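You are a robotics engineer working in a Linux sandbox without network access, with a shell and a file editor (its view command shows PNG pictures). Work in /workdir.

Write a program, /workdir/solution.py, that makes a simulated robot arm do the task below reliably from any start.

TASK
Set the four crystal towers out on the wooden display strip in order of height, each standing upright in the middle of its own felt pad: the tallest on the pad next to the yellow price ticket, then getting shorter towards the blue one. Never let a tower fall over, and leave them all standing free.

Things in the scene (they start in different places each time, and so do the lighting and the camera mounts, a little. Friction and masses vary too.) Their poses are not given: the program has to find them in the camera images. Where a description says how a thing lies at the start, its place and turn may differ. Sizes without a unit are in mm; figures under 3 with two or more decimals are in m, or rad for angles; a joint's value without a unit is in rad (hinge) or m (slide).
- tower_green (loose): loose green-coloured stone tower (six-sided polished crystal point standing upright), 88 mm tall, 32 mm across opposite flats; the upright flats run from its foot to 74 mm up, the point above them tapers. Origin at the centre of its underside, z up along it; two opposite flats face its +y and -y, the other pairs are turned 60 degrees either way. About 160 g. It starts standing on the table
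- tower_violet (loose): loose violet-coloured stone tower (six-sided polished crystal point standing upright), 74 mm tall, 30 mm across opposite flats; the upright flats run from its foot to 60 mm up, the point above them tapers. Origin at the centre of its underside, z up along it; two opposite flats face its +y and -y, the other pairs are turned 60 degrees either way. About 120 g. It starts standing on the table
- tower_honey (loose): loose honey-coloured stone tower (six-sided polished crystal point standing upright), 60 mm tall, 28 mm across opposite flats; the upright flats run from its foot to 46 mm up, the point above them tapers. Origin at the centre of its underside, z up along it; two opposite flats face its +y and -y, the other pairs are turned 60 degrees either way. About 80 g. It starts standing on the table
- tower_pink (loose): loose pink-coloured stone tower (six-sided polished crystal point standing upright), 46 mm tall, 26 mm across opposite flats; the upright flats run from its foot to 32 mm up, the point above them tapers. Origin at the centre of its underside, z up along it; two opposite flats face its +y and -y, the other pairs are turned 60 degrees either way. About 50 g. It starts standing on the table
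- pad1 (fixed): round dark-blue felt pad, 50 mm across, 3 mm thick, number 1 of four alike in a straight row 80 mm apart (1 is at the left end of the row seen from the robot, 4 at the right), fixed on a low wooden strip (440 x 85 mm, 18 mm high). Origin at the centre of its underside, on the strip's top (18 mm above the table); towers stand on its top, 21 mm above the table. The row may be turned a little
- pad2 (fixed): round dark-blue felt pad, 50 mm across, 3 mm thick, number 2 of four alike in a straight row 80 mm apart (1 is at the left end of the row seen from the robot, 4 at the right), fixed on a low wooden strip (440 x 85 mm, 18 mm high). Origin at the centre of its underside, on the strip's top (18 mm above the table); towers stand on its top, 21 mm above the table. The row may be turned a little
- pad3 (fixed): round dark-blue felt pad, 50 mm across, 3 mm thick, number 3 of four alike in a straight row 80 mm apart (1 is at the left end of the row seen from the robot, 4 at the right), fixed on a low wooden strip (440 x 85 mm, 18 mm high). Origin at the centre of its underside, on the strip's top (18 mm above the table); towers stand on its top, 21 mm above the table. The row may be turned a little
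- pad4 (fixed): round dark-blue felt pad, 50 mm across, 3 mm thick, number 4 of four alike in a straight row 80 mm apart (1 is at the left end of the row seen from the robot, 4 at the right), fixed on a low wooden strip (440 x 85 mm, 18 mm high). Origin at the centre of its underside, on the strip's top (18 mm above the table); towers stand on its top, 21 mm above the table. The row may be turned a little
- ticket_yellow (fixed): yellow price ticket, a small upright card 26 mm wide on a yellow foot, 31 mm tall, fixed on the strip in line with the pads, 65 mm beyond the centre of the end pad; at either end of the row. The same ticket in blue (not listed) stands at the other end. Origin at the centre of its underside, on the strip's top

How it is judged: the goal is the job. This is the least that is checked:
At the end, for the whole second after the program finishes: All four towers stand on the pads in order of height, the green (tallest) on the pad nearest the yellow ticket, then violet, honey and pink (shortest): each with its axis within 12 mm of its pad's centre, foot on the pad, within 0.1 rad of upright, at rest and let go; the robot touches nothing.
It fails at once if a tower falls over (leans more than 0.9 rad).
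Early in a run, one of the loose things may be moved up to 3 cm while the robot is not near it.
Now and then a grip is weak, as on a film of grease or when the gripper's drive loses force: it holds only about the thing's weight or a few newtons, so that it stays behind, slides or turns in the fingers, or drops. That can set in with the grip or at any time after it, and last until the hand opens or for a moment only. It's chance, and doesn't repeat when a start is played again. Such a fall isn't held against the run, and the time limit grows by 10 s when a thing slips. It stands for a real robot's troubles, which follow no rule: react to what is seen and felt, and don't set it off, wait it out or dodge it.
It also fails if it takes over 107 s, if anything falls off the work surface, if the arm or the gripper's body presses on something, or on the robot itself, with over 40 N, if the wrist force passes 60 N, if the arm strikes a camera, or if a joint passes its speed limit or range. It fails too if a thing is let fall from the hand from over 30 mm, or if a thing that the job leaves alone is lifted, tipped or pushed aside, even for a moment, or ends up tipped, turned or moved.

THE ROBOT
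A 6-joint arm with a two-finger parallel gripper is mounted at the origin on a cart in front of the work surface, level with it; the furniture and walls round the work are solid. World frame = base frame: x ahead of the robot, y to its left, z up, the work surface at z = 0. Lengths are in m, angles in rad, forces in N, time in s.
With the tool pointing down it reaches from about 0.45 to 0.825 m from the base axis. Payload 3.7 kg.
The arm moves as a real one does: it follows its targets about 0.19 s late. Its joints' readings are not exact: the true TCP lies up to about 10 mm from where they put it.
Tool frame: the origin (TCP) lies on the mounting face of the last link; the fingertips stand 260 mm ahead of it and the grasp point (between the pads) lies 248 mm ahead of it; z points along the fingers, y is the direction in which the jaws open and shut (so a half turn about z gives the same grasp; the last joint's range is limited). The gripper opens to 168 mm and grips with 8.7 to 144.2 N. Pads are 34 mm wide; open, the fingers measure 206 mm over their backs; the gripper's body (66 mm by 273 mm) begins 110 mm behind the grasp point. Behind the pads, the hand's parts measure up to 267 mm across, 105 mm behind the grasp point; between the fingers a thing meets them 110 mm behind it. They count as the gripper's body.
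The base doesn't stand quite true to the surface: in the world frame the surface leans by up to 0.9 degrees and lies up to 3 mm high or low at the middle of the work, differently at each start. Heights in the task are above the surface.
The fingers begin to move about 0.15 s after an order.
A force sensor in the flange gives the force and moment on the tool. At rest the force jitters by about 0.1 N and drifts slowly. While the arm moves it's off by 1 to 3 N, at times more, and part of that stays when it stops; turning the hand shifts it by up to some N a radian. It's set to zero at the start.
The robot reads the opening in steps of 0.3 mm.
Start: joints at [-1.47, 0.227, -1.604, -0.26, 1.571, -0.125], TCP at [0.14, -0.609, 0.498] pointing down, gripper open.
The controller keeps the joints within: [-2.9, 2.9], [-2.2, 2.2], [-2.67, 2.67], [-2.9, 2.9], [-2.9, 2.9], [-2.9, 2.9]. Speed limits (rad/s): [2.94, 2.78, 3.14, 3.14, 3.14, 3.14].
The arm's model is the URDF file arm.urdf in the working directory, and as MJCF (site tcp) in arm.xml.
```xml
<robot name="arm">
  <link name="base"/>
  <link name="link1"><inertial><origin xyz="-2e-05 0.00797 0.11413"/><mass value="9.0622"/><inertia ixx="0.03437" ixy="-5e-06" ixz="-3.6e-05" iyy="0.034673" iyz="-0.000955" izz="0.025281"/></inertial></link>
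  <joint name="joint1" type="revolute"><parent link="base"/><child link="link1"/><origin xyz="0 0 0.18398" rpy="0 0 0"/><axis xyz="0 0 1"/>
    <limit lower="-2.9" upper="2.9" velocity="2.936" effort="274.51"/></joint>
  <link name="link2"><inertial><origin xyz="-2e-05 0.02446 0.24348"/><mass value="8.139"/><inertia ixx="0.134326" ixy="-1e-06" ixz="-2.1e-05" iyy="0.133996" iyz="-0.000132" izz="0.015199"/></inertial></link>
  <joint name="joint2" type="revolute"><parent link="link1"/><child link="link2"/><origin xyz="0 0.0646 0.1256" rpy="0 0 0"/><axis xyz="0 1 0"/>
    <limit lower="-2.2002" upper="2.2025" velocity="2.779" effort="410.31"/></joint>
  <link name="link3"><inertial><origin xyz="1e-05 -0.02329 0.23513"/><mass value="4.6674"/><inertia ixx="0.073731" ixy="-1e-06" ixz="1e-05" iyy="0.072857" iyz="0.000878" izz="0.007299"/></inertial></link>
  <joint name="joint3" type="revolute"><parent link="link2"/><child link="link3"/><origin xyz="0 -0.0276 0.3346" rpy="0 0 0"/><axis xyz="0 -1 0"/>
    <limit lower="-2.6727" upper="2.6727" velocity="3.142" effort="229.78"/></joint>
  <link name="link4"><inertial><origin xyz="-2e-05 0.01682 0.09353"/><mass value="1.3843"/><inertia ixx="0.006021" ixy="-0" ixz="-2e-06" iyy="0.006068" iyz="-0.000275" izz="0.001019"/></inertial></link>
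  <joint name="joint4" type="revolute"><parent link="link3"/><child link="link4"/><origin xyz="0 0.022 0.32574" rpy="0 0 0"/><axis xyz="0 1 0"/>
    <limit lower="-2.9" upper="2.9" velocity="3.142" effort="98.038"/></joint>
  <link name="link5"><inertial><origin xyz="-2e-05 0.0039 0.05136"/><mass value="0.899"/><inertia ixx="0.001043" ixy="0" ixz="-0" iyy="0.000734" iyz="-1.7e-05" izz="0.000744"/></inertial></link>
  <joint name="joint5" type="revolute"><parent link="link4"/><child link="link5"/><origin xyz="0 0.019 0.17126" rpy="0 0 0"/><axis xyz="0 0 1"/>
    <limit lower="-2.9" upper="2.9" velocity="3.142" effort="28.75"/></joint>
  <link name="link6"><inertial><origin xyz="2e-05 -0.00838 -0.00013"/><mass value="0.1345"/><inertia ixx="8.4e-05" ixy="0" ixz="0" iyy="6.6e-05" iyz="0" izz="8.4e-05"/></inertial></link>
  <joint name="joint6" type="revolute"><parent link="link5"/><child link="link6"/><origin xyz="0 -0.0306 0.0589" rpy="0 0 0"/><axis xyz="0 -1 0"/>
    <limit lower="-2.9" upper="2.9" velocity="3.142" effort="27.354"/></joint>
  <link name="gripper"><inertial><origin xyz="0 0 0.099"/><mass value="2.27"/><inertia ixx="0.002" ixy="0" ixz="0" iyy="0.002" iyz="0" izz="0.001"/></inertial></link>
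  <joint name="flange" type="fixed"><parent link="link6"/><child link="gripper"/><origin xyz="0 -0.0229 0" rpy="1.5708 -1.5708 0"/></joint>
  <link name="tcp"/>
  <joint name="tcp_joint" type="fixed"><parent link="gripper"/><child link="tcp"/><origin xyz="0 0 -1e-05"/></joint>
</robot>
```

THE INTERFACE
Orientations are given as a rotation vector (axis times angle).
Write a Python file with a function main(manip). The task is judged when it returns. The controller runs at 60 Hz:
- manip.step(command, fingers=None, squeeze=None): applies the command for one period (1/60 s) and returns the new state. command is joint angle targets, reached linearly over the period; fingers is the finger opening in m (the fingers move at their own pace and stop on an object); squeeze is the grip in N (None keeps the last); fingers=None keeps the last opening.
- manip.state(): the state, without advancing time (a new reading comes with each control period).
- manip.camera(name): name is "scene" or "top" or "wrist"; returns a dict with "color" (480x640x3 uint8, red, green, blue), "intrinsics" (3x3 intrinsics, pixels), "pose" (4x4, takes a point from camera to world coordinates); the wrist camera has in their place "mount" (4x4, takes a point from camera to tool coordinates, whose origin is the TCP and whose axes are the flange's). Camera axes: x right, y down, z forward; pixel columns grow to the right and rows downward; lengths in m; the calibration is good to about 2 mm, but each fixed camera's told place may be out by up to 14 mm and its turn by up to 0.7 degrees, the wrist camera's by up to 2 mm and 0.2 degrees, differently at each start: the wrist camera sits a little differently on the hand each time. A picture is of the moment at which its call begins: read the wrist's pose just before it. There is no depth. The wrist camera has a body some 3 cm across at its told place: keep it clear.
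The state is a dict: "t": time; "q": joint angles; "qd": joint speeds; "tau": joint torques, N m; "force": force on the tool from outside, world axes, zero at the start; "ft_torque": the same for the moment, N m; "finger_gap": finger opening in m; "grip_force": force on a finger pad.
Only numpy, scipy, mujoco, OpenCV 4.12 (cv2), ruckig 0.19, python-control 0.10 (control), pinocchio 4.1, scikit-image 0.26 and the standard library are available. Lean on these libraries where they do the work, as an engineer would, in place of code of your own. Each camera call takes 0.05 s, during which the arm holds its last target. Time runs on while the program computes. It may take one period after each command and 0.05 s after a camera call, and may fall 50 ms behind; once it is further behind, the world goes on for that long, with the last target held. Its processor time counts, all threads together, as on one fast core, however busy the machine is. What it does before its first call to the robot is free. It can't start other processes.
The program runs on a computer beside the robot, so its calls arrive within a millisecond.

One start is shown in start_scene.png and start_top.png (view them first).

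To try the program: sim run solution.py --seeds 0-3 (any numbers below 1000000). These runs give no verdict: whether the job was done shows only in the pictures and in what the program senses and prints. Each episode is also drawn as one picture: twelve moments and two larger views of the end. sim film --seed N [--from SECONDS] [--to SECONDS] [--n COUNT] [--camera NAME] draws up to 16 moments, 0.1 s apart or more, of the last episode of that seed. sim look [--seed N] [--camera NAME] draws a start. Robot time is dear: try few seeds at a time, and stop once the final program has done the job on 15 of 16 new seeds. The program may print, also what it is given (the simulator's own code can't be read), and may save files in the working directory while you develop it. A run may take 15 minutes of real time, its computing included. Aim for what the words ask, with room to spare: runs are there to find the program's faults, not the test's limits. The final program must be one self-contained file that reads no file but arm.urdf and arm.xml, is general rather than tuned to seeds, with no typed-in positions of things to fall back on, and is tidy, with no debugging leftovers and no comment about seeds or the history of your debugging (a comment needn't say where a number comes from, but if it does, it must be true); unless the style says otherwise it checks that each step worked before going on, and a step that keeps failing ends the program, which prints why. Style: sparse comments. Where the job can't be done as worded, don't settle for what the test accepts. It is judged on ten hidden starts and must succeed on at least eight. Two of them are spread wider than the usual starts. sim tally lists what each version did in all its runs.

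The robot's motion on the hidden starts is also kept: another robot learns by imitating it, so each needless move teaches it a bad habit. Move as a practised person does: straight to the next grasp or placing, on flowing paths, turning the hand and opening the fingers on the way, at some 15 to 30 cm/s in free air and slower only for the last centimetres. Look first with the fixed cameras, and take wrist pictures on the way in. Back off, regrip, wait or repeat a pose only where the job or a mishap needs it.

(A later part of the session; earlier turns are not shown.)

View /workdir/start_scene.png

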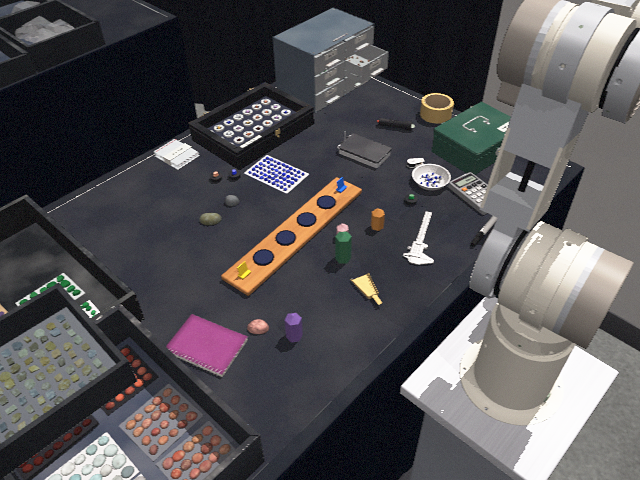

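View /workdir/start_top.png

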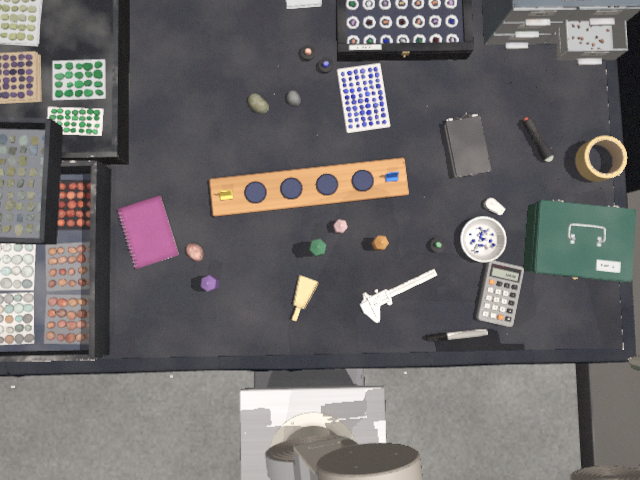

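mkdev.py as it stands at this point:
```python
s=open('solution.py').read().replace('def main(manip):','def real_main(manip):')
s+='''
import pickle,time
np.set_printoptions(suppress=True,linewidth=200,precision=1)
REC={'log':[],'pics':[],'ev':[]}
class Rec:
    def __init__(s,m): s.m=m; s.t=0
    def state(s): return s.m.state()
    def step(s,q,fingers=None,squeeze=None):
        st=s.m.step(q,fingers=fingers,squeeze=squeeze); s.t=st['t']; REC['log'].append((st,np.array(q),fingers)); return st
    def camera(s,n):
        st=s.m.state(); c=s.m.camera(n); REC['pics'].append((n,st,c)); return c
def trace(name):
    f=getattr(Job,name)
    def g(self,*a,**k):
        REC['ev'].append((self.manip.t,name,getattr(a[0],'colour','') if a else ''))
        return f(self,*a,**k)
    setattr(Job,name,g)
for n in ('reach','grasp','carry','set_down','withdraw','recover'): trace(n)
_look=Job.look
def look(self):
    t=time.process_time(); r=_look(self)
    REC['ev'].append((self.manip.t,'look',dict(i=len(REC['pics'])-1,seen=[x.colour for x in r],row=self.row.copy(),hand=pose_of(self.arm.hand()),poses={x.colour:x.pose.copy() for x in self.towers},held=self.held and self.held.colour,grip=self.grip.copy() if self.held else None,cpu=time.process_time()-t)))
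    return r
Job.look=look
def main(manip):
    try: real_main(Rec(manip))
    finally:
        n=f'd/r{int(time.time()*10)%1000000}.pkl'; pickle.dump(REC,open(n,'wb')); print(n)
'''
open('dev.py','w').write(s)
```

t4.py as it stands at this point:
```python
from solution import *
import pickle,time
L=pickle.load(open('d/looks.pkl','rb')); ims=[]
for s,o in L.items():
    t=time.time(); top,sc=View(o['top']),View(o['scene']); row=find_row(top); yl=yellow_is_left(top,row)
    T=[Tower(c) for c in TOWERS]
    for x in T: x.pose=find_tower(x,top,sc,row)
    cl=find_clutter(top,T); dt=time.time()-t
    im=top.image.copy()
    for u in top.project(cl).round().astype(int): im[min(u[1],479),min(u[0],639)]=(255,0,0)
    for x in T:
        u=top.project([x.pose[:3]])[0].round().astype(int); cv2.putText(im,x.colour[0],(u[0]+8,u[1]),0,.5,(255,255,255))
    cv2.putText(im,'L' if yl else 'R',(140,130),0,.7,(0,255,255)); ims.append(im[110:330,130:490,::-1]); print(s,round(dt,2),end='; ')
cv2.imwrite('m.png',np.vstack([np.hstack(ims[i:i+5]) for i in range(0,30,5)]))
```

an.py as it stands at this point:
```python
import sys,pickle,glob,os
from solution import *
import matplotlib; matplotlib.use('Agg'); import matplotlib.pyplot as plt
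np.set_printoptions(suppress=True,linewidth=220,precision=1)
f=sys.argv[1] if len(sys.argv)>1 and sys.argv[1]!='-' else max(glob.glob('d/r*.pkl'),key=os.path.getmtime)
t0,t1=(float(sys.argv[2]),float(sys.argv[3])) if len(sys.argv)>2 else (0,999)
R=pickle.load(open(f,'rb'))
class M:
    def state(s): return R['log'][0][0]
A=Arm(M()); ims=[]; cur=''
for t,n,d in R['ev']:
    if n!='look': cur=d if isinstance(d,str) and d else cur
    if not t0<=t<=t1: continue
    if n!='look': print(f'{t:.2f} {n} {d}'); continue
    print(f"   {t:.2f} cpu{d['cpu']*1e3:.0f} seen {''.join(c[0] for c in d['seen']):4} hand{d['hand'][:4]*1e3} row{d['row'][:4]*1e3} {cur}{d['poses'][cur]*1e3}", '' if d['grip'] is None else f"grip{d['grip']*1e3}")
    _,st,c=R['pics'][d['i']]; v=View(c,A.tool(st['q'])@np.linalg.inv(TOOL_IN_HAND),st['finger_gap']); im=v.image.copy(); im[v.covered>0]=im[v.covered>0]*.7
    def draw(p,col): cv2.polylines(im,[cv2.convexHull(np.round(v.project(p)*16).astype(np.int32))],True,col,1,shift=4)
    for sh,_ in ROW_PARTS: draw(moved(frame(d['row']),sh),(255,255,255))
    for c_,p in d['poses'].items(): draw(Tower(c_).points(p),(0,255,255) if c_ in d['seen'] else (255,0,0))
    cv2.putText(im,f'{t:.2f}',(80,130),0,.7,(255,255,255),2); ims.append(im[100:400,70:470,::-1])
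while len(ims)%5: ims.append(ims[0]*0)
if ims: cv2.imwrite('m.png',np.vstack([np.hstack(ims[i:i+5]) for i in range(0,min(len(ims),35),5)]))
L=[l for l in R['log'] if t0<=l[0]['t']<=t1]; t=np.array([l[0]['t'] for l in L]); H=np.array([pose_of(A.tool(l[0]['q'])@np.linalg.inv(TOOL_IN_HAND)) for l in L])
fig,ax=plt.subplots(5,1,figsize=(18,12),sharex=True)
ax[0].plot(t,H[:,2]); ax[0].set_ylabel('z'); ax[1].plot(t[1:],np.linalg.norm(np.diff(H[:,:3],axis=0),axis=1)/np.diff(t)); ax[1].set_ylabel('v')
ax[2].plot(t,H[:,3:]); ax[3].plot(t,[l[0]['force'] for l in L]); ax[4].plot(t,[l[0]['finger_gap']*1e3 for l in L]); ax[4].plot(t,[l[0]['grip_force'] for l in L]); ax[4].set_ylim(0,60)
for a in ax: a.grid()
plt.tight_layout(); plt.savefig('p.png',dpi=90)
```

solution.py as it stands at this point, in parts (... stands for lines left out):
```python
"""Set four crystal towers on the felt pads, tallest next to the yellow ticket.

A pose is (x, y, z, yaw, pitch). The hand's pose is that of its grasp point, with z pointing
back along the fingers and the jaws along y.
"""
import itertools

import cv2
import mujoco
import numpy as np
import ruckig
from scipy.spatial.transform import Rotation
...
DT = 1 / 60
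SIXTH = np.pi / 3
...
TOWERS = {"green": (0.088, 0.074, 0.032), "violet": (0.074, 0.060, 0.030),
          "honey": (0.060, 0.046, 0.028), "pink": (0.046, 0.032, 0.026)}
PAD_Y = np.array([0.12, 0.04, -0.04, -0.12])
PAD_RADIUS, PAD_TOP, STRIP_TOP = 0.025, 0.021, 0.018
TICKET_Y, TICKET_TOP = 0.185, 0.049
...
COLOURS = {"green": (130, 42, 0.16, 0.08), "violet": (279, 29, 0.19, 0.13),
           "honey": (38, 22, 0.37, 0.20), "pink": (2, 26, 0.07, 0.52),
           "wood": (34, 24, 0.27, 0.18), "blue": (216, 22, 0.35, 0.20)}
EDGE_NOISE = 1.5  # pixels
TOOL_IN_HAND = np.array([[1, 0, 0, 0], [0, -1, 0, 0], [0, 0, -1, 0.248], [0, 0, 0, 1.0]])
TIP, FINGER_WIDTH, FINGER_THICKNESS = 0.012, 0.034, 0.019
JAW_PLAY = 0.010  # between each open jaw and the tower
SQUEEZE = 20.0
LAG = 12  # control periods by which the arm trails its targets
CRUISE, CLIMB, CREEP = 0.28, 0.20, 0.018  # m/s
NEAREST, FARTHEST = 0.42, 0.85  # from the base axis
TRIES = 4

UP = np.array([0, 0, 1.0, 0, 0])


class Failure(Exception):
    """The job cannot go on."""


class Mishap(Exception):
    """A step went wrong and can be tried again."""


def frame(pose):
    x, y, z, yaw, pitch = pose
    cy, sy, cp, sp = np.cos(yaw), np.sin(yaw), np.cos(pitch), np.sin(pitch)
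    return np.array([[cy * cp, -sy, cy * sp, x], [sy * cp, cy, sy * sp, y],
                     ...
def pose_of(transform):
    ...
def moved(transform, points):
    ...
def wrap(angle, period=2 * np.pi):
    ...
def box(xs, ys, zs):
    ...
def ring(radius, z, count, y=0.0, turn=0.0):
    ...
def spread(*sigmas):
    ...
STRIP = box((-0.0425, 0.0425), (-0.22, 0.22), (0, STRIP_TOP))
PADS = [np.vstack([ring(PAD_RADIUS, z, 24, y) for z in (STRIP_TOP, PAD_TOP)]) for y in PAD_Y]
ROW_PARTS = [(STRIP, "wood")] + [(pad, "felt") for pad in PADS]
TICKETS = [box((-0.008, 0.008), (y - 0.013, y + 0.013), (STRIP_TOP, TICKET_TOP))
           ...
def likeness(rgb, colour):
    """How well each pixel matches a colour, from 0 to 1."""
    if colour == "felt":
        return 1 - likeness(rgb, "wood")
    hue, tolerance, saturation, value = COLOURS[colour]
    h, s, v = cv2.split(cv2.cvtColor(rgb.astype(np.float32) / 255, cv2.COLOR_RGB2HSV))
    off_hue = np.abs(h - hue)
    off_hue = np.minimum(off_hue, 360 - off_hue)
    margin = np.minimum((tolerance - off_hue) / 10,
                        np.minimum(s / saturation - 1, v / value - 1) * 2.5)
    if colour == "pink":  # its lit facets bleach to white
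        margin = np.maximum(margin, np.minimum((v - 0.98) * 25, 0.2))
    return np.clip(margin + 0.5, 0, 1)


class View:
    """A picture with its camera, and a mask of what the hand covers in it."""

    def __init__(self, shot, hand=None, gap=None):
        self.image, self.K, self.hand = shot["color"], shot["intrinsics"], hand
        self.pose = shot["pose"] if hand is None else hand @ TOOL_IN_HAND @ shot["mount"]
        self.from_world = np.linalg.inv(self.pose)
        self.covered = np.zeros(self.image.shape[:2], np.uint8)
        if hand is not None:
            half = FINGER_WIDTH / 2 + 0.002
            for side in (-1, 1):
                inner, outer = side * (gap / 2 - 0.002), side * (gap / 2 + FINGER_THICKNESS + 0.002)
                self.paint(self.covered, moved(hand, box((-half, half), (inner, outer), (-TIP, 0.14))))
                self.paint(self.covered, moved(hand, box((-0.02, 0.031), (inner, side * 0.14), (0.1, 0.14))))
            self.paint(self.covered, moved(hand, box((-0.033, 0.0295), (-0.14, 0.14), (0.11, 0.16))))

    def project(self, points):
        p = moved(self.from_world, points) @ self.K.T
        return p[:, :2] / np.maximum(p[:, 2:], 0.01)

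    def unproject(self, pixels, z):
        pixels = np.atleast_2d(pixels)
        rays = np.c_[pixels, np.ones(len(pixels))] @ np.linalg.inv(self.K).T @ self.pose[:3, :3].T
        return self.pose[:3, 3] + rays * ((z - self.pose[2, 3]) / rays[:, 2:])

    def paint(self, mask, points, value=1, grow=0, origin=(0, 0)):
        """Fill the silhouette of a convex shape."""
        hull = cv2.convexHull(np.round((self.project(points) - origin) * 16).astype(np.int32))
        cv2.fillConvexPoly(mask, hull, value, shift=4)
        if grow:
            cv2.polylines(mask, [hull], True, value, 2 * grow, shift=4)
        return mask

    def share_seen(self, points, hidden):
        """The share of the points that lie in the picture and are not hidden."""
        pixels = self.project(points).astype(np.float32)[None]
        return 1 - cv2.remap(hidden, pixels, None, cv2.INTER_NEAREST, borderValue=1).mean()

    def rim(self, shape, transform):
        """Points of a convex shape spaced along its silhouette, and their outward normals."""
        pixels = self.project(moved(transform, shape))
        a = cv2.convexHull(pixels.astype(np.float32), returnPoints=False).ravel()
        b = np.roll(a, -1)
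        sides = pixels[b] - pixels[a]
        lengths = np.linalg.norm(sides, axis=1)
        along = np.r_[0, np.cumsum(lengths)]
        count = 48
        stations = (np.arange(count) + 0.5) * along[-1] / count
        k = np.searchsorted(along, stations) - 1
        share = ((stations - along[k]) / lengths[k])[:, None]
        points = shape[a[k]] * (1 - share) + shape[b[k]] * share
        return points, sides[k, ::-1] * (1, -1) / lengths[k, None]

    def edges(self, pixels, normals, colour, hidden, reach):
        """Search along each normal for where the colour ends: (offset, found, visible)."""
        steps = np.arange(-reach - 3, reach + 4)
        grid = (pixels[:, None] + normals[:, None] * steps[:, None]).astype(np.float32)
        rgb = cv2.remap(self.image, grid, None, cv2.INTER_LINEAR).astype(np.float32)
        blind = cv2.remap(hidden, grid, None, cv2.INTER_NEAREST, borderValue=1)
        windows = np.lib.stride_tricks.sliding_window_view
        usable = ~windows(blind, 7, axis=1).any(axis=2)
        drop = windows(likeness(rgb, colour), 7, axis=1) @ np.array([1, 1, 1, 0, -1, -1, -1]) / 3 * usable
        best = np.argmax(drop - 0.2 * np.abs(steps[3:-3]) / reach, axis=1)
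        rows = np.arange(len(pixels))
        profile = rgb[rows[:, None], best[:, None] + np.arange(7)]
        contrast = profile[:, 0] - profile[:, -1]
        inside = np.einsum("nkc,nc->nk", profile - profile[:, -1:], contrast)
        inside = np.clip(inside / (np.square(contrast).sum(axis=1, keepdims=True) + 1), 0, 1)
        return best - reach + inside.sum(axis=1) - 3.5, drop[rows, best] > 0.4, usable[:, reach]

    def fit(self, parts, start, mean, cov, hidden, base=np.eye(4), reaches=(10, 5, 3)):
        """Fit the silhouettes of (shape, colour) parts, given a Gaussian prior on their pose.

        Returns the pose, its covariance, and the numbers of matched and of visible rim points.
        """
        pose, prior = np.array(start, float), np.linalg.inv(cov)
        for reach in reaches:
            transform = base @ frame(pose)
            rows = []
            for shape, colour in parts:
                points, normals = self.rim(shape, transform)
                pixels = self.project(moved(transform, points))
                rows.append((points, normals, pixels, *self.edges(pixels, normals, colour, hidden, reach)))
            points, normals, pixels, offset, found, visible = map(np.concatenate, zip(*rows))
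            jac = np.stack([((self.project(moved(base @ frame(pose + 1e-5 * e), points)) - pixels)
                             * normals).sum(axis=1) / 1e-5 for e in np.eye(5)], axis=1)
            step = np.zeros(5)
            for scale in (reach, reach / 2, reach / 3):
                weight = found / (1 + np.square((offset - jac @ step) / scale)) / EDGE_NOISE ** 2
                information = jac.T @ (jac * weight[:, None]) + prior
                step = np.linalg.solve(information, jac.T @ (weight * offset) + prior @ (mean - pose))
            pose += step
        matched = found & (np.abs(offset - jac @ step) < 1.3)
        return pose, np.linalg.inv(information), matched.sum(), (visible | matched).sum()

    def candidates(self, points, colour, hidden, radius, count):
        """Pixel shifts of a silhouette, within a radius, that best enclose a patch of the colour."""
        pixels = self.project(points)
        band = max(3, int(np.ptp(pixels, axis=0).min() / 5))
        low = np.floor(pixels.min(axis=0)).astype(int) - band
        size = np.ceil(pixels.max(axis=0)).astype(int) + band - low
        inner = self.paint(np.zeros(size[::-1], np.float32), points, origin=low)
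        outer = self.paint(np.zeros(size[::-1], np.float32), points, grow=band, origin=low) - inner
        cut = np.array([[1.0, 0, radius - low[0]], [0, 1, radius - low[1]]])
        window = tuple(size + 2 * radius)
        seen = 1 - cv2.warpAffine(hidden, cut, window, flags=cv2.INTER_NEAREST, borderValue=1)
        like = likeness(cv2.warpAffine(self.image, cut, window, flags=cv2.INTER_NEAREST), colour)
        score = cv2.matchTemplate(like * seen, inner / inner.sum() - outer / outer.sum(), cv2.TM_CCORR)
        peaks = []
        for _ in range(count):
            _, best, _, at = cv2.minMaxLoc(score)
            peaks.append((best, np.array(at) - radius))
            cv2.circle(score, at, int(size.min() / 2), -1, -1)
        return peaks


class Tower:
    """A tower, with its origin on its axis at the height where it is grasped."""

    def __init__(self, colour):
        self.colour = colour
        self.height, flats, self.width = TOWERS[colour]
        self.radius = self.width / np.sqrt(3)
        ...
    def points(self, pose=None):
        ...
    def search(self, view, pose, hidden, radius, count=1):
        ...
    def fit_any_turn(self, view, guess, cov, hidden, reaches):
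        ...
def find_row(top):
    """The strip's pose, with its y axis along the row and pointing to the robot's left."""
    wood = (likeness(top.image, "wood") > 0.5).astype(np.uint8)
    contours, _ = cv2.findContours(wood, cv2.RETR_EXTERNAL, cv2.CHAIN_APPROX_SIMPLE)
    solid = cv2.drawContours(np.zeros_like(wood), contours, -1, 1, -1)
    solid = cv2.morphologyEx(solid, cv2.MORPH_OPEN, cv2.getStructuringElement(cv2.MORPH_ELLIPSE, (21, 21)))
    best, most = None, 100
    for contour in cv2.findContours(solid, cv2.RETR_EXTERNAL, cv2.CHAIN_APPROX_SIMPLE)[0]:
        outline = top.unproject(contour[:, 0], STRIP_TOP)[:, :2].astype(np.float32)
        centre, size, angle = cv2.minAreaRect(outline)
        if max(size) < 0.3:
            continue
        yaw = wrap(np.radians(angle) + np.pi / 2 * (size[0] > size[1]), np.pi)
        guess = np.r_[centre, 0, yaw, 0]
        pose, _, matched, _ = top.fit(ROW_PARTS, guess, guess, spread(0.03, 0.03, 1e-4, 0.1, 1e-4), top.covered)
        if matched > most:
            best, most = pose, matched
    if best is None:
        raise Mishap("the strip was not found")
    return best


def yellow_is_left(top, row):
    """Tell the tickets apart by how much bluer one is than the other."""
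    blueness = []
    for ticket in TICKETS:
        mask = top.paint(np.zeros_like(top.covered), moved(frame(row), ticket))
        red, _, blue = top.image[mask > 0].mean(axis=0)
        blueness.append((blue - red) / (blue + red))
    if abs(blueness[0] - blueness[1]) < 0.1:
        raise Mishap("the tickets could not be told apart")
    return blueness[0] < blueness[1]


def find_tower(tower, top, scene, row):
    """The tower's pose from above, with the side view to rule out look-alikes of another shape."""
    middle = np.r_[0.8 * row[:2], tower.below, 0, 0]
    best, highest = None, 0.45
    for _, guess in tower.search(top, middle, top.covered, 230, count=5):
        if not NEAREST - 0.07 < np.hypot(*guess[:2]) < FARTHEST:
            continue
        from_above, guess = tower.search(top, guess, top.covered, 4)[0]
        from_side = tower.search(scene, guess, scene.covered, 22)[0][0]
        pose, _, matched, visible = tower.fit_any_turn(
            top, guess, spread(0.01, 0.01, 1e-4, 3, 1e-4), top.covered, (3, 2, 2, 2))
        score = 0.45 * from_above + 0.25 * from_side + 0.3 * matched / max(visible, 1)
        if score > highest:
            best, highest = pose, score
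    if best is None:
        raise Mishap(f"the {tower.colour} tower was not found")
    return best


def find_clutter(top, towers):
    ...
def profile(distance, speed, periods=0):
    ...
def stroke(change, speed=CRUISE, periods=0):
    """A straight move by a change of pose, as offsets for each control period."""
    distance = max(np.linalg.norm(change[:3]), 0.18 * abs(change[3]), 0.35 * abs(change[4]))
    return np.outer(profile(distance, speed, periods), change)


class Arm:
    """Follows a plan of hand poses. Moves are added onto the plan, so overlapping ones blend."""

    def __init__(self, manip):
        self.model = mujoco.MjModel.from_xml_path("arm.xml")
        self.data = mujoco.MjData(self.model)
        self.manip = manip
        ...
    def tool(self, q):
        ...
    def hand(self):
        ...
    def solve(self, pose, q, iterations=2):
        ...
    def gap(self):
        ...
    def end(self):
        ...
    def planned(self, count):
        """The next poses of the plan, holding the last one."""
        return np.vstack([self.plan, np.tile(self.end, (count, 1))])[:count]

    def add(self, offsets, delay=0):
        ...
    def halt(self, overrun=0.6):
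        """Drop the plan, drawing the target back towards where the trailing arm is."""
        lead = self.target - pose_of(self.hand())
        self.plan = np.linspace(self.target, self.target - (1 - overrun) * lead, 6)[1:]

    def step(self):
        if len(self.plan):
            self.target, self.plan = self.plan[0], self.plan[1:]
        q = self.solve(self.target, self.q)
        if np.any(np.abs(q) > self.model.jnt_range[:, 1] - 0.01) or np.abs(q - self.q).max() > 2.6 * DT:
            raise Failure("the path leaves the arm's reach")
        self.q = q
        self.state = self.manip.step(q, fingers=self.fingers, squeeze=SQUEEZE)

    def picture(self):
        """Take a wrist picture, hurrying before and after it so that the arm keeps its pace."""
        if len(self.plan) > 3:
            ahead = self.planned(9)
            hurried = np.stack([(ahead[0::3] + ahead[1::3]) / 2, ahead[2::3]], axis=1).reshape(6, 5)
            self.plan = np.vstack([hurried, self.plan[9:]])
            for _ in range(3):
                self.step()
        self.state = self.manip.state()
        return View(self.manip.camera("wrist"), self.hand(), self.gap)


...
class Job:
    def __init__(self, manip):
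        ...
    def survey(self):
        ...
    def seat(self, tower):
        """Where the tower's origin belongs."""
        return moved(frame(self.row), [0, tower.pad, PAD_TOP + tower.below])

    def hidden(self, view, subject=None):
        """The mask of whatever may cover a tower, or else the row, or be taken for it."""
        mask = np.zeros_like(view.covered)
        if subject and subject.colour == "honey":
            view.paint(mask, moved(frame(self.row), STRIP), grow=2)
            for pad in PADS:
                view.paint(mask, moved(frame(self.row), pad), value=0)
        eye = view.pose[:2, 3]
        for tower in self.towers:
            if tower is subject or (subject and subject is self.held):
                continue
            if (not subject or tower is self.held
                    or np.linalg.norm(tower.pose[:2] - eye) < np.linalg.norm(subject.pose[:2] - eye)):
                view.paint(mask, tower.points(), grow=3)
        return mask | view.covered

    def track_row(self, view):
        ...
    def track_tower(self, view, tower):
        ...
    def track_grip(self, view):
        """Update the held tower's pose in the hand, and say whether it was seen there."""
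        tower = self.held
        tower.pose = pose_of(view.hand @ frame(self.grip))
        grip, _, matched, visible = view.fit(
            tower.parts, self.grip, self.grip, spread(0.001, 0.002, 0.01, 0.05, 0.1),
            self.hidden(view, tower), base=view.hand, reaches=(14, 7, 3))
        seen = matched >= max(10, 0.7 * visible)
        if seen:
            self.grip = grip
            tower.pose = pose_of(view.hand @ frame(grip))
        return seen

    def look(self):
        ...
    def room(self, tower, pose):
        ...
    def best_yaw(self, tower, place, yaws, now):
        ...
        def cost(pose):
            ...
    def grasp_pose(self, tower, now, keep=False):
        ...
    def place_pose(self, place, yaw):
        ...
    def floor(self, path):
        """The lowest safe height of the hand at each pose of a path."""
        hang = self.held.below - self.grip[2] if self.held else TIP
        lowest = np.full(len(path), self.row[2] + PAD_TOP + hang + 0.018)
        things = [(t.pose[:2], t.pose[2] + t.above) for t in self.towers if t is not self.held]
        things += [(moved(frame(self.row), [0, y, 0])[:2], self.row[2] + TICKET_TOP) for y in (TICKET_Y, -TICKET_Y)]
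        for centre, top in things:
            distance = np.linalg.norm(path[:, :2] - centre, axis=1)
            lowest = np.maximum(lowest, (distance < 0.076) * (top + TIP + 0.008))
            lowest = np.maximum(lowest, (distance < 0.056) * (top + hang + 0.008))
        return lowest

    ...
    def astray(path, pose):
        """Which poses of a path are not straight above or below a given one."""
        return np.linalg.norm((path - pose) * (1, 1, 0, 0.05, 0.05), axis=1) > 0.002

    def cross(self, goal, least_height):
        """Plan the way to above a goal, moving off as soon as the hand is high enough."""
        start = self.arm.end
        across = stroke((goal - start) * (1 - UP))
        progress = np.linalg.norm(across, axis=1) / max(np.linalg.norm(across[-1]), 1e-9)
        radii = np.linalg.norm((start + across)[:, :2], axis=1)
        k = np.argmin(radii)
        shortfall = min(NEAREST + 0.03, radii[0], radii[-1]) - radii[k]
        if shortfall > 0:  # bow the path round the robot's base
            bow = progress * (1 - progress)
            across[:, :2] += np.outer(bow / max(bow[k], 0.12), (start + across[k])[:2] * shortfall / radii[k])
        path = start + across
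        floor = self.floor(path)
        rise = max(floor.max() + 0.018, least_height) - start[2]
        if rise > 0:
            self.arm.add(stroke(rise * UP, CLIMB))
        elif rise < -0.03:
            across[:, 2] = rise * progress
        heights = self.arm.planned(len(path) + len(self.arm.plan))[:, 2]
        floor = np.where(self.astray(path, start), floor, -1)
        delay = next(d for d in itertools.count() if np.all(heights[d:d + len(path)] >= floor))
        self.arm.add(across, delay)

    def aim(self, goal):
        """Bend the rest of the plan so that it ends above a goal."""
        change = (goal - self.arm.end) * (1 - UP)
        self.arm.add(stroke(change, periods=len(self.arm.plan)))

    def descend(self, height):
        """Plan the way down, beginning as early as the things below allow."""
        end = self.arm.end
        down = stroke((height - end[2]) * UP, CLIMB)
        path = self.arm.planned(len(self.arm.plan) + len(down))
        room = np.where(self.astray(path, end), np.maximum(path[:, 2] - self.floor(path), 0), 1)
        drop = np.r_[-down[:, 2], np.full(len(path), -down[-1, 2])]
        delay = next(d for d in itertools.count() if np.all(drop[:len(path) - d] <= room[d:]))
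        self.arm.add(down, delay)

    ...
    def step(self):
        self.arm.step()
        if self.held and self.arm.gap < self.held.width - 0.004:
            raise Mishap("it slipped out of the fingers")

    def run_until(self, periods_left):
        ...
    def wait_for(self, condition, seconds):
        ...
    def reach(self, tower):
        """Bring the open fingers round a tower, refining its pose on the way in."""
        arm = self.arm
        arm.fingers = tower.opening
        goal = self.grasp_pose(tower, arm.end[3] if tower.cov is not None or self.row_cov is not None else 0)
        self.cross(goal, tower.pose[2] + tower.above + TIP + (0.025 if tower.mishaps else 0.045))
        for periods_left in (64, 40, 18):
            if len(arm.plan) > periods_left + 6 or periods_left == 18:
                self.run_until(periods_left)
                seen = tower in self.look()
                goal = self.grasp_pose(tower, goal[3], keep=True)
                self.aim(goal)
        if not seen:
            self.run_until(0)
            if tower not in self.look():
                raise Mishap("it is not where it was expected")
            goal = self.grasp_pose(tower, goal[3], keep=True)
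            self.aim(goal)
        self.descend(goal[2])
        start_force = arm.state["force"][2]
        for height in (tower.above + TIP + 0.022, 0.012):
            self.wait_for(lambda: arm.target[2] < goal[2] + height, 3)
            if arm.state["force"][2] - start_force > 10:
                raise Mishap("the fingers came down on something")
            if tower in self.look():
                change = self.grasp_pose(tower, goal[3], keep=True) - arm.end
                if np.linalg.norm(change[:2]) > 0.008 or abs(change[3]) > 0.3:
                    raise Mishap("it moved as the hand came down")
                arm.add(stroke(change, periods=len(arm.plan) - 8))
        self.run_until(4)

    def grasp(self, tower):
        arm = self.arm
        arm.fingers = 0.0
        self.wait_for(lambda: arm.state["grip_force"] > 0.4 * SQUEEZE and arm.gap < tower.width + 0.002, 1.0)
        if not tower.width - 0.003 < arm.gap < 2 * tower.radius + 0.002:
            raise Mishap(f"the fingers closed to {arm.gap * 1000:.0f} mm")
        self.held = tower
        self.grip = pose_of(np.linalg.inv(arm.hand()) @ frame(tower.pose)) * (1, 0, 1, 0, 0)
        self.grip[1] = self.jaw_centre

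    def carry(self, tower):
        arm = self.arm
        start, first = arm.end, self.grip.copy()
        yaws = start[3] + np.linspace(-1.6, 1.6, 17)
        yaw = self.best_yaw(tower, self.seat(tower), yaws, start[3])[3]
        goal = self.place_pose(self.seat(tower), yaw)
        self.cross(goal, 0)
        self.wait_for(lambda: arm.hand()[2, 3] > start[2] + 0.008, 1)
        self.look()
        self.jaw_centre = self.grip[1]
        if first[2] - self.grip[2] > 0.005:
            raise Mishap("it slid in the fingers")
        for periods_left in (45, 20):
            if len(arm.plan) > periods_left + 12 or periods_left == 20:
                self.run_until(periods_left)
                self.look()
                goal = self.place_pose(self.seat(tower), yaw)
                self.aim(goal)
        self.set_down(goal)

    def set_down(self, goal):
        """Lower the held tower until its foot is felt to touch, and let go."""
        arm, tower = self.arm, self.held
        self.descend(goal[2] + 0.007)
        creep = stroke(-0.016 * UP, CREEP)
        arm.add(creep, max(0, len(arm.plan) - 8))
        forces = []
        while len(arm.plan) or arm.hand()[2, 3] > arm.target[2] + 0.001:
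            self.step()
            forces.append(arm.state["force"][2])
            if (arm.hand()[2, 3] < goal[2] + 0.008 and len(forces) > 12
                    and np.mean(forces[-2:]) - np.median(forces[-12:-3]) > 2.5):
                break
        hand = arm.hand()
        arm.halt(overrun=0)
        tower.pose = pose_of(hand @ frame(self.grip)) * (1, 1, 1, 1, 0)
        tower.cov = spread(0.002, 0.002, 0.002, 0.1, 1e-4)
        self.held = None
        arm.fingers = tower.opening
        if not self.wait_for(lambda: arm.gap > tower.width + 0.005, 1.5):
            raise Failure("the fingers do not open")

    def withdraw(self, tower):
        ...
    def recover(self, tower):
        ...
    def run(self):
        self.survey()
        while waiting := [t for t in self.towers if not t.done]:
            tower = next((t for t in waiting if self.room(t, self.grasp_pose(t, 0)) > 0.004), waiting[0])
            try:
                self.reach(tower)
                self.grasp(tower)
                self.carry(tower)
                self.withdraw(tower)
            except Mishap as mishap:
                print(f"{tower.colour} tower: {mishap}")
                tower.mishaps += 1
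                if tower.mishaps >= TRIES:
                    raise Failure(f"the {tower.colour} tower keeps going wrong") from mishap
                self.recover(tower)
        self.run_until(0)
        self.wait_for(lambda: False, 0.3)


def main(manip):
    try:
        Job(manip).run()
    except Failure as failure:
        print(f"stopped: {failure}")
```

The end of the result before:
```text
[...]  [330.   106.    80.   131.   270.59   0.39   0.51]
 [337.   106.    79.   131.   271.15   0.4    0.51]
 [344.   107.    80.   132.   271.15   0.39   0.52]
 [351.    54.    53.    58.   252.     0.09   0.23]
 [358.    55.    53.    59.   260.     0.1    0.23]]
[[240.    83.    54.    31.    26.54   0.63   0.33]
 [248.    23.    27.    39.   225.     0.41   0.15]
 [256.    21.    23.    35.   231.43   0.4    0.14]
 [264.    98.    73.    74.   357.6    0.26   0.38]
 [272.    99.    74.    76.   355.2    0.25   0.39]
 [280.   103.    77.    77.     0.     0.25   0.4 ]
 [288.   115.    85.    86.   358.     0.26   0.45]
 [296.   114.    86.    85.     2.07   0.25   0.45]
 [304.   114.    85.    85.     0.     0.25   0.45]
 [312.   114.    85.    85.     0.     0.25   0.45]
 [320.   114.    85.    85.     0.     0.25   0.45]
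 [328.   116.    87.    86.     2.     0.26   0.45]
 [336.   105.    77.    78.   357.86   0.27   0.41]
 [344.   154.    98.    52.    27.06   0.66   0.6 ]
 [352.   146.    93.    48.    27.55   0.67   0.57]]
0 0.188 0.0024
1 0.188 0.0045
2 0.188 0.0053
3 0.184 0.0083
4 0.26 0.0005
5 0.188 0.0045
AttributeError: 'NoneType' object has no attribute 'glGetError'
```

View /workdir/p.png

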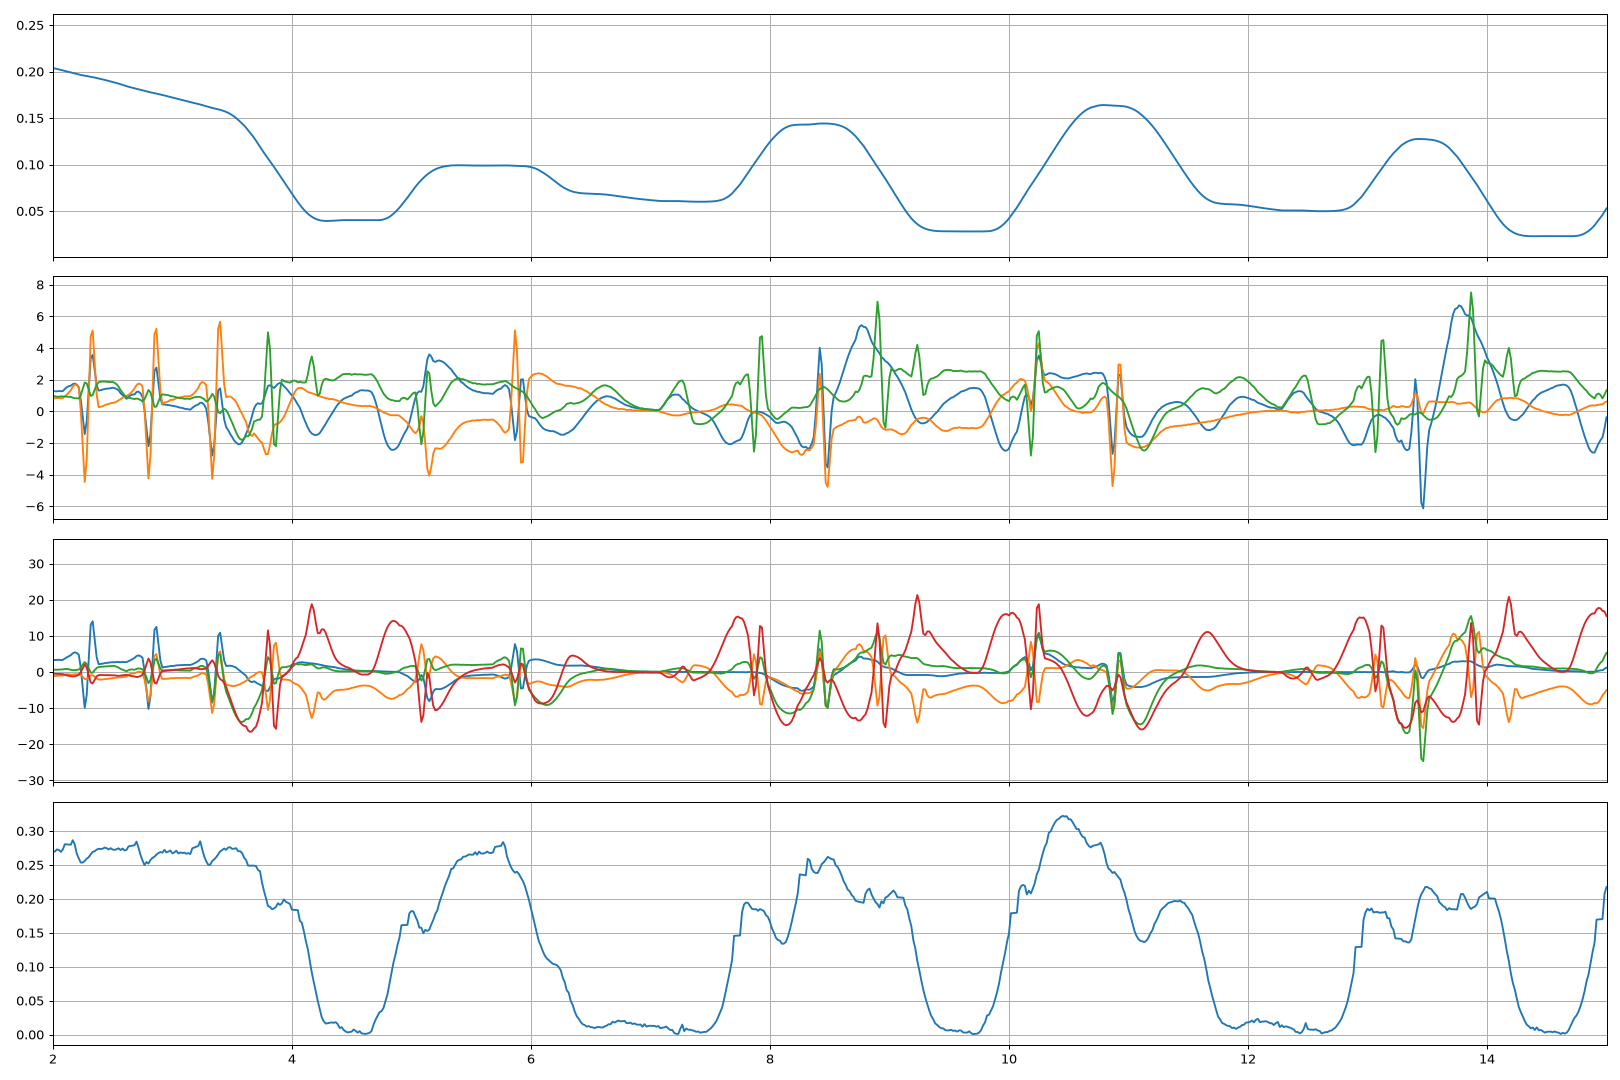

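```bash
cd /workdir; cat > solution.py <<'E'
"""Set four crystal towers on the felt pads, tallest next to the yellow ticket.

A pose is (x, y, z, yaw, pitch). The hand's pose is that of its grasp point, with z pointing
back along the fingers and the jaws along y. The fixed cameras give a first map; silhouette fits
in wrist pictures, taken on the move, carry it into the arm's own coordinates.
"""
import itertools
from collections import namedtuple

import cv2
import mujoco
import numpy as np
import ruckig
from scipy.spatial.transform import Rotation

cv2.setNumThreads(1)

# colour: (height, height of the flats, width across the flats), tallest first
TOWERS = {"green": (0.088, 0.074, 0.032), "violet": (0.074, 0.060, 0.030),
          "honey": (0.060, 0.046, 0.028), "pink": (0.046, 0.032, 0.026)}
PAD_Y = (0.12, 0.04, -0.04, -0.12)
PAD_RADIUS, PAD_TOP, STRIP_TOP = 0.025, 0.021, 0.018
TICKET_Y, TICKET_TOP = (0.185, -0.185), 0.049
CLUTTER_TOP = 0.024  # assumed of everything else on the table
CENTRED = 0.007

# colour: (hue, hue tolerance, least saturation, least value), hues in degrees
COLOURS = {"green": (130, 42, 0.16, 0.08), "violet": (279, 29, 0.19, 0.11),
           "honey": (38, 22, 0.37, 0.16), "pink": (2, 26, 0.07, 0.20), "wood": (34, 24, 0.27, 0.15)}
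EDGE_NOISE = 1.5  # pixels
RIM_POINTS = 48
FIXED = 1e-4  # the spread of a pose coordinate that is not to be fitted

TOOL_IN_HAND = np.array([[1, 0, 0, 0], [0, -1, 0, 0], [0, 0, -1, 0.248], [0, 0, 0, 1.0]])
TIP, FINGER_WIDTH, FINGER_THICKNESS = 0.012, 0.034, 0.019
BODY_BOX = ((-0.033, -0.137, 0.105), (0.033, 0.137, 0.25))
CAMERA_BOX = ((0.065, -0.04, 0.185), (0.105, 0.005, 0.23))
JAW_PLAY = 0.010  # between each open jaw and the tower
SQUEEZE, FIRM_SQUEEZE = 20.0, 45.0
LEAN = np.pi / 4  # of the hand, either way, when it stands a fallen tower up

DT = 1 / 60
CRUISE, CLIMB, GENTLE, CREEP = 0.27, 0.20, 0.08, 0.012  # m/s
JOINT_SPEED = 2.2
NEAREST, FARTHEST = 0.45, 0.825  # from the base axis
TRIES = 5

UP = np.array([0, 0, 1.0, 0, 0])
PITCH = np.array([0, 0, 0, 0, 1.0])

Fit = namedtuple("Fit", "pose cov matched telling")


class Failure(Exception):
    """The job cannot go on."""


class Mishap(Exception):
    """A step went wrong and can be tried again."""


# ---------------------------------------------------------------- geometry

def frame(pose):
    x, y, z, yaw, pitch = pose
    cy, sy, cp, sp = np.cos(yaw), np.sin(yaw), np.cos(pitch), np.sin(pitch)
    return np.array([[cy * cp, -sy, cy * sp, x], [sy * cp, cy, sy * sp, y],
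                     [-sp, 0, cp, z], [0, 0, 0, 1]])


def pose_of(transform):
    r = transform[:3, :3]
    return np.r_[transform[:3, 3], np.arctan2(-r[0, 1], r[1, 1]), np.arctan2(-r[2, 0], r[2, 2])]


def moved(transform, points):
    return np.asarray(points) @ transform[:3, :3].T + transform[:3, 3]


def apart(a, b):
    """Horizontal distance."""
    return np.linalg.norm(a[..., :2] - b[..., :2], axis=-1)


def bearing(place):
    return np.arctan2(place[1], place[0])


def wrap(angle, period):
    return (angle + period / 2) % period - period / 2


def box(xs, ys, zs):
    return np.array(list(itertools.product(xs, ys, zs)), float)


def ring(radius, z, count, y=0.0, turn=0.0):
    a = turn + np.arange(count) * 2 * np.pi / count
    return np.c_[radius * np.cos(a), y + radius * np.sin(a), np.full(count, z)]


def spread(*sigmas):
    return np.diag(np.square(sigmas))


def tip_depth(pitch):
    """How far the fingers reach below the grasp point."""
    return TIP * np.cos(pitch) + FINGER_WIDTH / 2 * np.abs(np.sin(pitch))


STRIP = box((-0.0425, 0.0425), (-0.22, 0.22), (0, STRIP_TOP))
PADS = [np.vstack([ring(PAD_RADIUS, z, 24, y) for z in (STRIP_TOP, PAD_TOP)]) for y in PAD_Y]
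ROW_PARTS = [(STRIP, "wood")] + [(pad, "felt") for pad in PADS]
TICKETS = [box((-0.008, 0.008), (y - 0.013, y + 0.013), (STRIP_TOP, TICKET_TOP)) for y in TICKET_Y]


# ---------------------------------------------------------------- vision

def likeness(rgb, colour):
    """How well each pixel matches a colour, from 0 to 1."""
    if colour == "felt":
        return 1 - likeness(rgb, "wood")
    hue, tolerance, saturation, value = COLOURS[colour]
    h, s, v = cv2.split(cv2.cvtColor(rgb.astype(np.float32) / 255, cv2.COLOR_RGB2HSV))
    off_hue = np.abs(h - hue)
    margin = np.minimum((tolerance - np.minimum(off_hue, 360 - off_hue)) / 10, (s / saturation - 1) * 2.5)
    if colour == "pink":  # so pale that lit facets bleach, and that it tints the cloth round it
        margin = np.minimum(margin, (0.46 - s) * 10)
        brightest = np.partition((v * (margin > 0)).ravel(), -15)[-15]
        value = np.clip(0.56 * brightest, value, 0.53)
        margin = np.maximum(margin, np.minimum(np.minimum((v - 0.98) * 25, 0.2 - s), 0.2))
    return np.clip(np.minimum(margin, (v / value - 1) * 2.5) + 0.5, 0, 1)


class View:
    """A picture with its camera, and a mask of what the hand covers in it."""

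    def __init__(self, shot, pose, hand=None, gap=None):
        self.image, self.K, self.pose, self.hand = shot["color"], shot["intrinsics"], pose, hand
        self.from_world = np.linalg.inv(pose)
        self.covered = self.blank()
        if hand is not None:
            half = FINGER_WIDTH / 2 + 0.002
            parts = [box((-0.033, 0.031), (-0.14, 0.14), (0.11, 0.16))]
            for side in (-1, 1):
                inner, outer = side * (gap / 2 - 0.002), side * (gap / 2 + FINGER_THICKNESS + 0.002)
                parts += [box((-half, half), (inner, outer), (-TIP, 0.14)),
                          box((-0.02, 0.031), (inner, side * 0.14), (0.1, 0.14))]
            for part in parts:
                self.paint(self.covered, moved(hand, part))

    def blank(self):
        return np.zeros(self.image.shape[:2], np.uint8)

    def project(self, points):
        p = moved(self.from_world, points) @ self.K.T
        return p[:, :2] / np.maximum(p[:, 2:], 0.01)

    def unproject(self, pixels, z):
        rays = np.c_[pixels, np.ones(len(pixels))] @ np.linalg.inv(self.K).T @ self.pose[:3, :3].T
        return self.pose[:3, 3] + rays * ((z - self.pose[2, 3]) / rays[:, 2:])

    def shows(self, point):
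        return np.all(np.abs(self.project([point[:3]])[0] / self.image.shape[1::-1] - 0.5) < 0.5)

    def paint(self, mask, points, value=1, grow=0, origin=(0, 0)):
        """Fill the silhouette of a convex shape."""
        hull = cv2.convexHull(np.round((self.project(points) - origin) * 16).astype(np.int32))
        cv2.fillConvexPoly(mask, hull, value, shift=4)
        if grow:
            cv2.polylines(mask, [hull], True, value, 2 * grow, shift=4)
        return mask

    def rim(self, shape, transform):
        """Points of a convex shape spaced along its silhouette, and their outward normals."""
        pixels = self.project(moved(transform, shape))
        a = cv2.convexHull(pixels.astype(np.float32), returnPoints=False).ravel()
        b = np.roll(a, -1)
        sides = pixels[b] - pixels[a]
        lengths = np.linalg.norm(sides, axis=1)
        along = np.r_[0, np.cumsum(lengths)]
        stations = (np.arange(RIM_POINTS) + 0.5) * along[-1] / RIM_POINTS
        k = np.searchsorted(along, stations) - 1
        share = ((stations - along[k]) / lengths[k])[:, None]
        return shape[a[k]] * (1 - share) + shape[b[k]] * share, sides[k, ::-1] * (1, -1) / lengths[k, None]

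    def edges(self, pixels, normals, colour, hidden, reach):
        """Search along each normal for where the colour ends: (offset, found, telling).

        A point tells nothing where it is hidden, or where what lies behind has the same colour.
        """
        steps = np.arange(-reach - 3, reach + 4)
        grid = (pixels[:, None] + normals[:, None] * steps[:, None]).astype(np.float32)
        rgb = cv2.remap(self.image, grid, None, cv2.INTER_LINEAR).astype(np.float32)
        blind = cv2.remap(hidden, grid, None, cv2.INTER_NEAREST, borderValue=1)
        windows = np.lib.stride_tricks.sliding_window_view
        usable = ~windows(blind, 7, axis=1).any(axis=2)
        like = likeness(rgb, colour)
        drop = windows(like, 7, axis=1) @ np.array([1, 1, 1, 0, -1, -1, -1]) / 3 * usable
        best = np.argmax(drop - 0.2 * np.abs(steps[3:-3]) / reach, axis=1)
        rows = np.arange(len(pixels))
        across = rgb[rows[:, None], best[:, None] + np.arange(7)]
        contrast = across[:, 0] - across[:, -1]
        inside = np.einsum("nkc,nc->nk", across - across[:, -1:], contrast)
        inside = np.clip(inside / (np.square(contrast).sum(axis=1, keepdims=True) + 1), 0, 1)
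        found = drop[rows, best] > 0.4
        telling = usable[:, reach] & (found | (like[:, reach] < 0.5))
        return best - reach + inside.sum(axis=1) - 3.5, found, telling

    def fit(self, parts, mean, cov, hidden, reaches, start=None, base=np.eye(4)):
        """Fit the silhouettes of (shape, colour) parts, given a Gaussian prior on their pose."""
        pose, prior = np.array(mean if start is None else start), np.linalg.inv(cov)
        for reach in reaches:
            transform = base @ frame(pose)
            rows = []
            for shape, colour in parts:
                points, normals = self.rim(shape, transform)
                pixels = self.project(moved(transform, points))
                rows.append((points, normals, pixels, *self.edges(pixels, normals, colour, hidden, reach)))
            points, normals, pixels, offset, found, telling = map(np.concatenate, zip(*rows))
            jac = np.stack([((self.project(moved(base @ frame(pose + 1e-5 * e), points)) - pixels)
                             * normals).sum(axis=1) / 1e-5 for e in np.eye(5)], axis=1)
            step = np.zeros(5)
            for scale in (reach, reach / 2, reach / 3):
                weight = found / (1 + np.square((offset - jac @ step) / scale)) / EDGE_NOISE ** 2
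                information = jac.T @ (jac * weight[:, None]) + prior
                step = np.linalg.solve(information, jac.T @ (weight * offset) + prior @ (mean - pose))
            pose += step
        matched = found & (np.abs(offset - jac @ step) < 1.3)
        return Fit(pose, np.linalg.inv(information), matched.sum(), (telling | matched).sum())

    def search(self, tower, pose, hidden, distance, count=1):
        """The poses within a distance of one at which a tower best covers its colour: (score, pose)."""
        points = moved(frame(pose), tower.shape(pose))
        pixels, centre = self.project(points), self.project([pose[:3]])
        radius = int(distance * self.K[0, 0] / moved(self.from_world, pose[:3])[2])
        band = max(3, int(np.ptp(pixels, axis=0).min() / 5))
        low = np.floor(pixels.min(axis=0)).astype(int) - band
        size = np.ceil(pixels.max(axis=0)).astype(int) + band - low
        inner = self.paint(np.zeros(size[::-1], np.float32), points, origin=low)
        outer = self.paint(np.zeros(size[::-1], np.float32), points, grow=band, origin=low) - inner
        cut = np.array([[1.0, 0, radius - low[0]], [0, 1, radius - low[1]]])
        window = tuple(size + 2 * radius)
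        seen = 1 - cv2.warpAffine(hidden, cut, window, flags=cv2.INTER_NEAREST, borderValue=1)
        like = likeness(cv2.warpAffine(self.image, cut, window, flags=cv2.INTER_NEAREST), tower.colour)
        score = cv2.matchTemplate(like * seen, inner / inner.sum() - outer / outer.sum(), cv2.TM_CCORR)
        peaks = []
        for _ in range(count):
            _, best, _, at = cv2.minMaxLoc(score)
            peaks.append((best, np.r_[self.unproject(centre + at - radius, pose[2])[0], pose[3:]]))
            cv2.circle(score, at, int(size.min() / 2), -1, -1)
        return peaks

    def fit_tower(self, tower, guess, sigma_z, hidden):
        """Fit a tower that is known only roughly, trying each way it may be turned."""
        reaches = (3, 2, 2, 2) if self.hand is None else (10, 5, 3, 3)
        if is_lying(guess):
            cov, other = spread(0.02, 0.02, sigma_z, 0.3, 0.1), guess * (1, 1, 1, 1, -1)
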